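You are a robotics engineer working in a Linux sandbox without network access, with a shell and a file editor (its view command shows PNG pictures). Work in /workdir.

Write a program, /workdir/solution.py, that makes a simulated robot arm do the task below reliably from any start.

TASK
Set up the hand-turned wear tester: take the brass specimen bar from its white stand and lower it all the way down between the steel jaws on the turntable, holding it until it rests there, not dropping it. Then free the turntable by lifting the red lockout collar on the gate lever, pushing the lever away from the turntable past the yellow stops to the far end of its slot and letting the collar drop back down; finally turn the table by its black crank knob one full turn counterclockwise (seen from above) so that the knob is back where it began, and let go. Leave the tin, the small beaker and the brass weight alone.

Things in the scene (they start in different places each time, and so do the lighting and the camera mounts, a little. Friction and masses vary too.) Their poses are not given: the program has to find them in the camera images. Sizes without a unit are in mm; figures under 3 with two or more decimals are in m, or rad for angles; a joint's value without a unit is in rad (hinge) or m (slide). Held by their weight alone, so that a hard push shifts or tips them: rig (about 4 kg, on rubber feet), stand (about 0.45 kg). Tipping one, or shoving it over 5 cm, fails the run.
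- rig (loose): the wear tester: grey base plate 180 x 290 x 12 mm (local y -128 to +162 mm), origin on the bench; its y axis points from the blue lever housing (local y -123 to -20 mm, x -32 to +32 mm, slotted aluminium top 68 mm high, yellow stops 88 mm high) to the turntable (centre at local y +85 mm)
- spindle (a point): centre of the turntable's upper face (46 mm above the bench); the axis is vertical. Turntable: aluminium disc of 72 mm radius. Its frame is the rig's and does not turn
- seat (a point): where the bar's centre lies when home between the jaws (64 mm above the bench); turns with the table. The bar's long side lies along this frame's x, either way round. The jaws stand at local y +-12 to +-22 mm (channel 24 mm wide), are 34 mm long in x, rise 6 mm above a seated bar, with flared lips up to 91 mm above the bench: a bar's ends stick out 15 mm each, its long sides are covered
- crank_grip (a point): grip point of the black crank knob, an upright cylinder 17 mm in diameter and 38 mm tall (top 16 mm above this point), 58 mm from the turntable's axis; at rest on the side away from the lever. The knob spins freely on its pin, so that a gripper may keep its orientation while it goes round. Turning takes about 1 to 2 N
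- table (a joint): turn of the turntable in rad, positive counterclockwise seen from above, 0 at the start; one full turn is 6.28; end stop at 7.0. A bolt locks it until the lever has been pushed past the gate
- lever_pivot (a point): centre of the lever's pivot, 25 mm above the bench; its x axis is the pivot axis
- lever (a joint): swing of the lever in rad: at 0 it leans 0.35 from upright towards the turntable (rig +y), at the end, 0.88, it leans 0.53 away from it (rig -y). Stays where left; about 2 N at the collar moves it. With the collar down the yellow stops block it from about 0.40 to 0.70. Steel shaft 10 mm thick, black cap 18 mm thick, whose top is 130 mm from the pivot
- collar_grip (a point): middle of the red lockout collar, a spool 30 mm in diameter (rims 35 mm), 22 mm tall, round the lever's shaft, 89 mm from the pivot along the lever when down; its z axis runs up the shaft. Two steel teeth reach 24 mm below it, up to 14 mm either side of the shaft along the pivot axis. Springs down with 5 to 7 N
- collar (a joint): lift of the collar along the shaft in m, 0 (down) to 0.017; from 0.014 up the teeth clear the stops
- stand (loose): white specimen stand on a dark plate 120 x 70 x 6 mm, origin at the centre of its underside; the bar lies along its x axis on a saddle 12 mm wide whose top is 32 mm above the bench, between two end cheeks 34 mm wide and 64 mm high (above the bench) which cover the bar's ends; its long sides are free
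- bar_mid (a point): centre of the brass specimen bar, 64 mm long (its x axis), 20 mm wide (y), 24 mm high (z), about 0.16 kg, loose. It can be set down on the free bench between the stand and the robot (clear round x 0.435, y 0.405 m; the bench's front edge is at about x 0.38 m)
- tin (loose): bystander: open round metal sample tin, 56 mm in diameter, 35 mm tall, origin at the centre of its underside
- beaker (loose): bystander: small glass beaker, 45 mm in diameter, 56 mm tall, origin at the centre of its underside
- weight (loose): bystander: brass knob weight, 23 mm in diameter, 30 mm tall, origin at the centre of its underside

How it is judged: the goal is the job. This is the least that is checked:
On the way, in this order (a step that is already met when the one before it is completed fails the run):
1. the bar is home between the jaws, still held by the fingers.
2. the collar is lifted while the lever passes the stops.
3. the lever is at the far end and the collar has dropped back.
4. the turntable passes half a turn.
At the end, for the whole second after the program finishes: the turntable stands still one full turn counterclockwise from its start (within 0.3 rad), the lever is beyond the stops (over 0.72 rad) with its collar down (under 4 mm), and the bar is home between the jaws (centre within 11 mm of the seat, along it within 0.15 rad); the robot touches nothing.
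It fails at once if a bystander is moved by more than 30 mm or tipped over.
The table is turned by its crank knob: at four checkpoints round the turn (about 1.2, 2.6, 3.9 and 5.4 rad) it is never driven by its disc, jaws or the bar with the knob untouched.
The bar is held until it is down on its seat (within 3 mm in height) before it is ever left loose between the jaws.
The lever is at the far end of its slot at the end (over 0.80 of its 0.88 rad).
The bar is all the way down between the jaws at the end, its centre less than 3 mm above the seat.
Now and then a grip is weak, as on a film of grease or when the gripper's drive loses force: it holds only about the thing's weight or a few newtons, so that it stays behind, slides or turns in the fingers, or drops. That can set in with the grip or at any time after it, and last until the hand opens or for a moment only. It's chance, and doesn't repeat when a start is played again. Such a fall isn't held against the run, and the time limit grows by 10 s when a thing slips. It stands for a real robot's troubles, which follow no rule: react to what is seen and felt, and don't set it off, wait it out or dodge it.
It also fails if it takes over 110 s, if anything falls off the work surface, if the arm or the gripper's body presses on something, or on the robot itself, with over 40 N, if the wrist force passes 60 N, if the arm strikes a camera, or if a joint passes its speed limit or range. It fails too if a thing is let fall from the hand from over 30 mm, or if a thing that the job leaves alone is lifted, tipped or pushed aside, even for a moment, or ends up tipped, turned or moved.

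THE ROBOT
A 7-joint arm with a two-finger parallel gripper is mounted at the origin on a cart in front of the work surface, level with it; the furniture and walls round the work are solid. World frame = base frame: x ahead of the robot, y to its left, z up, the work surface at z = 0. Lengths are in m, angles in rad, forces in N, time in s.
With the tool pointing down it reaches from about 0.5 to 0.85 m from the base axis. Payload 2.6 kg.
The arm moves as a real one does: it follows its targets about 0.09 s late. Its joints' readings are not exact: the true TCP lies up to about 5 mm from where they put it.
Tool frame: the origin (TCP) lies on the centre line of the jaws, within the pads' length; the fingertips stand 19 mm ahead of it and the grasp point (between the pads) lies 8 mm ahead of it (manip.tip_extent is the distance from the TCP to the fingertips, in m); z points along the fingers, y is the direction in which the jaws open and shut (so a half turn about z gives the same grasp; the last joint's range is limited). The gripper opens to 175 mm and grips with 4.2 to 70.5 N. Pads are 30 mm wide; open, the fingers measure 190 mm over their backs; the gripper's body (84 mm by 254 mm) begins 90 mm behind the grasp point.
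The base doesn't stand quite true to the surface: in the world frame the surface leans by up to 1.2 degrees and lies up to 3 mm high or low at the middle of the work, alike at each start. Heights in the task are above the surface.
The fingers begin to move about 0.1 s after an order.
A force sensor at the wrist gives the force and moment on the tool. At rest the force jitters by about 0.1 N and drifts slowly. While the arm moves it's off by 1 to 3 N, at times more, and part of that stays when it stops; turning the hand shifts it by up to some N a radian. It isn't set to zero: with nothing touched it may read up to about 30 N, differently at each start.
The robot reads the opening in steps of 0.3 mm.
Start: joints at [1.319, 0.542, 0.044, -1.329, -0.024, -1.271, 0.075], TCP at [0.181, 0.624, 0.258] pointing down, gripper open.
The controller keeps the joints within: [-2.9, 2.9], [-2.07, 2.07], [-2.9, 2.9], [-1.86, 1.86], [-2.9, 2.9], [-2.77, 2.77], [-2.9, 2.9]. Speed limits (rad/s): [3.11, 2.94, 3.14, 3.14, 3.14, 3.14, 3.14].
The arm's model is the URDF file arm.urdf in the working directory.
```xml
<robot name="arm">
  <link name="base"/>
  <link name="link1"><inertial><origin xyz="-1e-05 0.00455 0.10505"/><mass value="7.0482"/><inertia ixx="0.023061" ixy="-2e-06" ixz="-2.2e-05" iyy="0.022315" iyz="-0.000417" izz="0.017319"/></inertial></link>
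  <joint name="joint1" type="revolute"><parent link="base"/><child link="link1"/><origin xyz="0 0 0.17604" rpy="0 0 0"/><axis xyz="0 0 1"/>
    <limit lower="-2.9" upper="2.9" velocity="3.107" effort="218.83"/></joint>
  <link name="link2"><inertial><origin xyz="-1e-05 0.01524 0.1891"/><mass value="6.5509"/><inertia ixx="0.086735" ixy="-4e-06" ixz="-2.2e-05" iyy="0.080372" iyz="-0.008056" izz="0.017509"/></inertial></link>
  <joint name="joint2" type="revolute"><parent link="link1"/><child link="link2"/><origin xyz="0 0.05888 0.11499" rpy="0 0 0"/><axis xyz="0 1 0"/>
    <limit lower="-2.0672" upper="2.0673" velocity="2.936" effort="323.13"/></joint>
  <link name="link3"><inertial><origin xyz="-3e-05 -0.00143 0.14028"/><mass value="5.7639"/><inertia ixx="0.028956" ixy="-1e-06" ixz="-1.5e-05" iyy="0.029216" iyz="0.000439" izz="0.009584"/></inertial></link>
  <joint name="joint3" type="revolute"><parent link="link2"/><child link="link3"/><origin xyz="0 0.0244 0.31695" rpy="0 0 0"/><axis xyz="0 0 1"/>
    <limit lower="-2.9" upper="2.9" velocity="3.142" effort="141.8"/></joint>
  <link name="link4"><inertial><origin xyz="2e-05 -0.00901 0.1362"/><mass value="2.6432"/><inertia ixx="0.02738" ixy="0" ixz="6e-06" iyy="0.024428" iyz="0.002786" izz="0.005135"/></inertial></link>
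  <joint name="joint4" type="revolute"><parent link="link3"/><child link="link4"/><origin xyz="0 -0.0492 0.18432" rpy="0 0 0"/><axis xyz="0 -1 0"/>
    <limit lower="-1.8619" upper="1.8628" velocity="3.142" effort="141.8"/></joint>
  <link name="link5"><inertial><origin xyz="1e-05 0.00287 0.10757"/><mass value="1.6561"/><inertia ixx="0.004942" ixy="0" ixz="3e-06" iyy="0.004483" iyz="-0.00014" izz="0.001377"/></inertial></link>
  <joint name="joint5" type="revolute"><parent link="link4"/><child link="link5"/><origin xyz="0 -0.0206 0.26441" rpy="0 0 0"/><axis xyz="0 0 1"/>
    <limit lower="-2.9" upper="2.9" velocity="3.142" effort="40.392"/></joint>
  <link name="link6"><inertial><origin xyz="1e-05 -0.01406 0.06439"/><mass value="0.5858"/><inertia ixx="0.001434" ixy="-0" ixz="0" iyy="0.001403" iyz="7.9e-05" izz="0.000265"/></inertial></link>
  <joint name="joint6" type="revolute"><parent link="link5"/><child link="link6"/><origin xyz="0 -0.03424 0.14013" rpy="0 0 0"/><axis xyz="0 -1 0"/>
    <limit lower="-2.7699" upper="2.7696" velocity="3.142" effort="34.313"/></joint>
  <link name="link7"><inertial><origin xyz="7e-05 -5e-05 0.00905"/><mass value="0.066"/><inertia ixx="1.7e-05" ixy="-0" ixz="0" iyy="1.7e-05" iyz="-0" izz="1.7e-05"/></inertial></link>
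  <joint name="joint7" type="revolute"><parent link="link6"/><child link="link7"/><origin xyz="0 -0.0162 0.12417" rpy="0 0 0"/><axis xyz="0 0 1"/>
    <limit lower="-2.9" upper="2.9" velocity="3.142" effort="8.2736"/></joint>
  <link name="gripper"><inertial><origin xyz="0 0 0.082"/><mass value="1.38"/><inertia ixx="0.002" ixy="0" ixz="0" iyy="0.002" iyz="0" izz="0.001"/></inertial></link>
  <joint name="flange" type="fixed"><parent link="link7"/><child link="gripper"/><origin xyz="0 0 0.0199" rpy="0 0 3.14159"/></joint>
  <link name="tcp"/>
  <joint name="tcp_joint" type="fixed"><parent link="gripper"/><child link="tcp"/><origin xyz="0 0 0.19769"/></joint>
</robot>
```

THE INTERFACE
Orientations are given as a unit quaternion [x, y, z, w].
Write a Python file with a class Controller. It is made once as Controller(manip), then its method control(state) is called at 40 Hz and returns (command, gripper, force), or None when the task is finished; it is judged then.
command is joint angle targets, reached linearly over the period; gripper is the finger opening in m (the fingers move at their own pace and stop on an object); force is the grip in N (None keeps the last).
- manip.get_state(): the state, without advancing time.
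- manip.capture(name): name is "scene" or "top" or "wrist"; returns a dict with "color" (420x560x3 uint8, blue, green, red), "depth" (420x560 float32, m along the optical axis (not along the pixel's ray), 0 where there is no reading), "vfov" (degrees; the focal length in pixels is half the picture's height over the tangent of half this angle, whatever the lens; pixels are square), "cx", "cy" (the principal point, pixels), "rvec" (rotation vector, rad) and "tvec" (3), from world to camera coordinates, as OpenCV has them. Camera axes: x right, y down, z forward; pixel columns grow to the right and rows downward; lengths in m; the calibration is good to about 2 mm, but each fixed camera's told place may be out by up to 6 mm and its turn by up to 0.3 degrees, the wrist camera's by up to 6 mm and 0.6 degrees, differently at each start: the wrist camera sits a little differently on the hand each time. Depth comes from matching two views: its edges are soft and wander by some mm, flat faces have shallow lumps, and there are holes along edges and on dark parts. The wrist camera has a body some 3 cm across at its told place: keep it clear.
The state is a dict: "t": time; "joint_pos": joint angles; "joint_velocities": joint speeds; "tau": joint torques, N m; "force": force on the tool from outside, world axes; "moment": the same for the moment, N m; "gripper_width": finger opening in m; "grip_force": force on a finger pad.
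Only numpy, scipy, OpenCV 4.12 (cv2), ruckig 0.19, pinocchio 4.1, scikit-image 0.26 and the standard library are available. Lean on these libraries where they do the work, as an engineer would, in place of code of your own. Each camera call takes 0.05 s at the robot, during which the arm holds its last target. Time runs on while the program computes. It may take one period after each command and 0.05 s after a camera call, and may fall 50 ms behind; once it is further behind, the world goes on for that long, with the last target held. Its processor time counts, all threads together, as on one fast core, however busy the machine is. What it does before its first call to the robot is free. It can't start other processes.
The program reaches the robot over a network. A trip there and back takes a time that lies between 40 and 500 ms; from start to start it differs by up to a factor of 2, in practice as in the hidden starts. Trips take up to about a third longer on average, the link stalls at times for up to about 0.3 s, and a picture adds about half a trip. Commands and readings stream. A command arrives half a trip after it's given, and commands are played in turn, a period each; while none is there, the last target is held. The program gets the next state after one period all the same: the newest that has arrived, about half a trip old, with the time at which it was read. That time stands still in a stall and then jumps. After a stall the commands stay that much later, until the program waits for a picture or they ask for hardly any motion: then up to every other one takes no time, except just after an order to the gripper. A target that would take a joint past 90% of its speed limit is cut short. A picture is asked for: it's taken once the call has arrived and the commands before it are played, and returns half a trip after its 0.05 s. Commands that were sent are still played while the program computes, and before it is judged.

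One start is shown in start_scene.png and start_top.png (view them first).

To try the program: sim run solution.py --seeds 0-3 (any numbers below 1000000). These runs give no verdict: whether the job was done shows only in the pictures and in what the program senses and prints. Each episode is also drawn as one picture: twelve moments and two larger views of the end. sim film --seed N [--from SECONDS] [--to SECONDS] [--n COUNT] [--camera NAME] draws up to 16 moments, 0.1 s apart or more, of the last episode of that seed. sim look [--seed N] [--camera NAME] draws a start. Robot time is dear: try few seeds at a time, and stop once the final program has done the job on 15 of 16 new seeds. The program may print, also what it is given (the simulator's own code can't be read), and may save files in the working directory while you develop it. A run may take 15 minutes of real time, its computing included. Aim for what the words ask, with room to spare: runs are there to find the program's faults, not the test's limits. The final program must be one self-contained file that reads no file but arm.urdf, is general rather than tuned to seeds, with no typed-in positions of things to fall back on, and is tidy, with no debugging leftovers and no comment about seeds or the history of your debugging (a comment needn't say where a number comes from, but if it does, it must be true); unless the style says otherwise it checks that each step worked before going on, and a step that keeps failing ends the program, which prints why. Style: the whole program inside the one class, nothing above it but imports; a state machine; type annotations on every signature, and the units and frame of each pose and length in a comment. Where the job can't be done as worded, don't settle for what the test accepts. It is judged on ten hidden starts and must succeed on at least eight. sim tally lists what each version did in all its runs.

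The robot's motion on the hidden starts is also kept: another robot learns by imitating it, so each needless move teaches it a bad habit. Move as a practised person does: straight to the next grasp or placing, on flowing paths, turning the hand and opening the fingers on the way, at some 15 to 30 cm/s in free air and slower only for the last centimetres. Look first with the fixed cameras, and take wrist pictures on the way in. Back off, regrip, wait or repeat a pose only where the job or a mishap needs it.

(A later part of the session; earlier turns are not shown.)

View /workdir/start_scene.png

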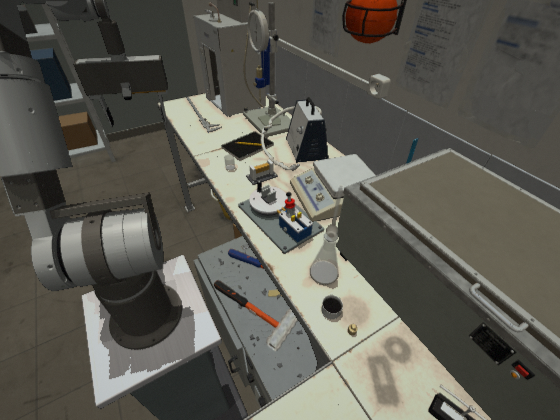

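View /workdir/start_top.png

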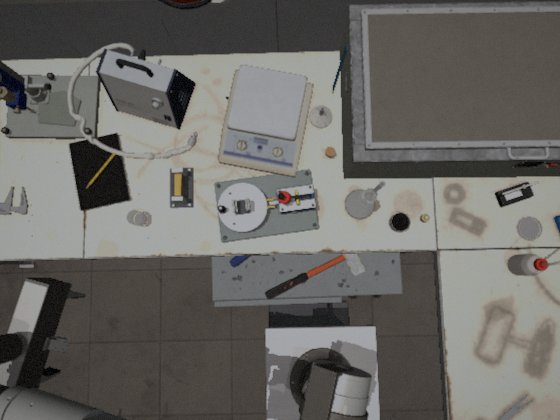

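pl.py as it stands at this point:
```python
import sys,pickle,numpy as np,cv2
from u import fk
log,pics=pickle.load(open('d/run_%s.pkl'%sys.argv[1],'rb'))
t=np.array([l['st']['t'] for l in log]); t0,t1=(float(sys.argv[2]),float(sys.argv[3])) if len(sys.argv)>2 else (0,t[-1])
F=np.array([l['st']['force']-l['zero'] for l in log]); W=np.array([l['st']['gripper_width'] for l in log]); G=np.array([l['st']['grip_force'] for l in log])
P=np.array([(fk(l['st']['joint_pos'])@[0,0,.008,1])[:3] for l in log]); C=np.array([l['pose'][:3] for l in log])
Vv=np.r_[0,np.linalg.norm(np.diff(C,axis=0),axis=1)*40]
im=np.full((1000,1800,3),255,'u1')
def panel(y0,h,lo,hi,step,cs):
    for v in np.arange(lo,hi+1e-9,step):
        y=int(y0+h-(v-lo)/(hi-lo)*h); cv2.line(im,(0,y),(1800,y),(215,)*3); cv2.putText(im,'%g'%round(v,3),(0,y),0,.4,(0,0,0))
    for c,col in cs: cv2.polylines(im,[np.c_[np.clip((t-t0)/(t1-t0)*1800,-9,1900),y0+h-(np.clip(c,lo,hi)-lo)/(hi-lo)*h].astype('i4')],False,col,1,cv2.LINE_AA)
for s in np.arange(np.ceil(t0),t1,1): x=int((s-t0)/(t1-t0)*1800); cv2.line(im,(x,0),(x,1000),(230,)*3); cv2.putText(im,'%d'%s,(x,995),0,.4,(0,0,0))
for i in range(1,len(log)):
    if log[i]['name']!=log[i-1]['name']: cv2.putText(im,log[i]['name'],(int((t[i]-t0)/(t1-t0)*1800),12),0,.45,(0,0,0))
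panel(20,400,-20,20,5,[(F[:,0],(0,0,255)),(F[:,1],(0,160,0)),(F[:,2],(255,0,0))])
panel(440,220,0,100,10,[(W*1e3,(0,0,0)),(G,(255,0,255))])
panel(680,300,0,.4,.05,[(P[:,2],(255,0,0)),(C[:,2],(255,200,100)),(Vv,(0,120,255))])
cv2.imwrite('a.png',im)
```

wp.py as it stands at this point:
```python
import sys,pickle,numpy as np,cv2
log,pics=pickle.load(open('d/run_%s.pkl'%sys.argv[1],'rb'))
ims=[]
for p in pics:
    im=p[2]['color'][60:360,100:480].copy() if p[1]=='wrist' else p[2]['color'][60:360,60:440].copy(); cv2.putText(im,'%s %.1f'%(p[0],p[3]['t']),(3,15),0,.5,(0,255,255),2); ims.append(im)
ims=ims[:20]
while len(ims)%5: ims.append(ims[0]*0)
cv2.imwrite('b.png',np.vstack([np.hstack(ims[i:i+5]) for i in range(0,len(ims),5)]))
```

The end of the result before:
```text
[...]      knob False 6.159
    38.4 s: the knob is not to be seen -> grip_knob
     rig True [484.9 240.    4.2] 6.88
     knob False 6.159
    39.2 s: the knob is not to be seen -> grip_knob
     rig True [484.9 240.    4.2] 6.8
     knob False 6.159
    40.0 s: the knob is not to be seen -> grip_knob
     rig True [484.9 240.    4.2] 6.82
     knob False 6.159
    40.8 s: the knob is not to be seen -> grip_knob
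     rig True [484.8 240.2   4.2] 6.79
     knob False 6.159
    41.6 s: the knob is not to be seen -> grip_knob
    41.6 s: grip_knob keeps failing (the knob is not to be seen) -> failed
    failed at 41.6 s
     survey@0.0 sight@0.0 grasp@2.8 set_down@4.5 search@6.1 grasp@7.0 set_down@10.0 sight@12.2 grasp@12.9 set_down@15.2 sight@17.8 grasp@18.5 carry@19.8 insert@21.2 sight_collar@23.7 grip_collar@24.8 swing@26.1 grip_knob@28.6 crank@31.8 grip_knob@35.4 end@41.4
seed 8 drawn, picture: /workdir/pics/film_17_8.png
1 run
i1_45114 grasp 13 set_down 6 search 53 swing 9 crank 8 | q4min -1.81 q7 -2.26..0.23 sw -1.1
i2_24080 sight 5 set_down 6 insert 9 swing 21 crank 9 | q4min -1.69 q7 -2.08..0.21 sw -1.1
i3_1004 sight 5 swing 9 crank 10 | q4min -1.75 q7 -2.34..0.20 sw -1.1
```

```bash
cd /workdir; python pl.py i1_45114 4 22; python wp.py i1_45114; python - <<'E'
import pickle,numpy as np
np.set_printoptions(precision=3,suppress=True,linewidth=170)
for n in ('i1_45114','i3_1004'):
  log,_=pickle.load(open('d/run_%s.pkl'%n,'rb')); Q=np.array([l['q'] for l in log]); V=abs(np.diff(Q,axis=0))*40
  for i in np.flatnonzero(V.max(1)>2.2)[::3]: print(n,log[i]['name'],round(log[i]['st']['t'],2),V[i],Q[i],log[i]['pose'])
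E
```

View /workdir/a.png

View /workdir/b.png

```text
i1_45114 grasp 7.98 [1.094 0.724 0.    2.271 0.129 1.362 0.056] [ 0.802  1.312 -1.1   -0.662  0.984 -1.906 -0.146] [ 0.564  0.363  0.134  0.358  0.406 -1.1  ]
i1_45114 grasp 8.07 [1.144 0.737 0.    2.557 0.266 1.355 0.264] [ 0.718  1.367 -1.1   -0.484  0.997 -2.008 -0.143] [ 0.584  0.357  0.134  0.419  0.469 -1.1  ]
i1_45114 grasp 8.13 [1.124 0.679 0.    2.649 0.482 1.218 0.657] [ 0.632  1.421 -1.1   -0.289  1.022 -2.107 -0.113] [ 0.601  0.351  0.134  0.473  0.524 -1.1  ]
i1_45114 grasp 8.21 [1.166 0.635 0.    2.84  0.827 1.086 1.18 ] [ 0.548  1.47  -1.1   -0.087  1.066 -2.195 -0.052] [ 0.613  0.347  0.134  0.513  0.564 -1.1  ]
i1_45114 grasp 8.29 [1.035 0.512 0.    2.557 0.987 0.822 1.401] [ 0.449  1.521 -1.1    0.156  1.149 -2.278  0.067] [ 0.621  0.344  0.133  0.537  0.589 -1.1  ]
i1_45114 grasp 8.42 [2.42  0.986 0.    6.045 2.934 1.578 4.157] [ 0.424  1.538 -1.1    0.217  1.165 -2.305  0.087] [ 0.624  0.343  0.131  0.549  0.601 -1.1  ]
i1_45114 set_down 10.74 [1.166 0.681 0.    2.246 0.513 1.627 1.461] [ 0.729  1.409 -1.1   -0.485  0.909 -1.989 -0.352] [ 0.589  0.333  0.11   0.621  0.513 -1.1  ]
i1_45114 set_down 10.81 [1.353 0.858 0.    2.567 0.288 2.072 1.679] [ 0.822  1.354 -1.1   -0.663  0.875 -1.855 -0.468] [ 0.577  0.338  0.11   0.688  0.431 -1.1  ]
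i1_45114 set_down 10.89 [1.304 0.922 0.    2.509 0.076 2.188 1.787] [ 0.923  1.287 -1.1   -0.856  0.862 -1.695 -0.597] [ 0.563  0.344  0.11   0.774  0.325 -1.1  ]
i1_45114 set_down 10.96 [1.088 0.881 0.    2.215 0.443 1.995 1.873] [ 1.016  1.219 -1.1   -1.037  0.877 -1.535 -0.733] [ 0.547  0.351  0.11   0.868  0.211 -1.1  ]
i1_45114 set_down 11.14 [0.49  0.708 0.    1.633 1.308 1.173 2.53 ] [ 1.164  1.076 -1.1   -1.379  1.019 -1.239 -1.102] [ 0.51   0.366  0.11   1.087 -0.057 -1.1  ]
i1_45114 set_down 11.22 [0.183 0.569 0.    1.404 1.637 0.603 2.881] [ 1.193  1.026 -1.1   -1.496  1.126 -1.164 -1.301] [ 0.494  0.373  0.11   1.181 -0.172 -1.1  ]
i1_45114 set_down 11.28 [0.134 0.36  0.    1.165 1.796 0.097 3.068] [ 1.199  0.988 -1.1   -1.595  1.254 -1.136 -1.524] [ 0.478  0.38   0.111  1.275 -0.287 -1.1  ]
i1_45114 set_down 11.35 [0.358 0.088 0.    0.829 1.529 0.702 2.665] [ 1.182  0.968 -1.1   -1.675  1.384 -1.16  -1.747] [ 0.463  0.386  0.111  1.365 -0.397 -1.1  ]
i3_1004 set_down 15.98 [0.469 0.613 0.    1.207 1.883 0.489 2.252] [ 1.335  1.157 -1.1   -1.425  1.008 -1.213 -1.513] [ 0.435  0.407  0.06   1.637  0.048 -1.1  ]
i3_1004 set_down 16.05 [0.696 0.405 0.    1.073 2.052 0.071 2.496] [ 1.294  1.116 -1.1   -1.512  1.154 -1.19  -1.689] [ 0.435  0.405  0.06   1.647 -0.099 -1.1  ]
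i3_1004 set_down 16.13 [0.871 0.127 0.    0.898 1.997 0.682 2.464] [ 1.236  1.092 -1.1   -1.589  1.309 -1.211 -1.878] [ 0.435  0.403  0.06   1.658 -0.246 -1.1  ]
```

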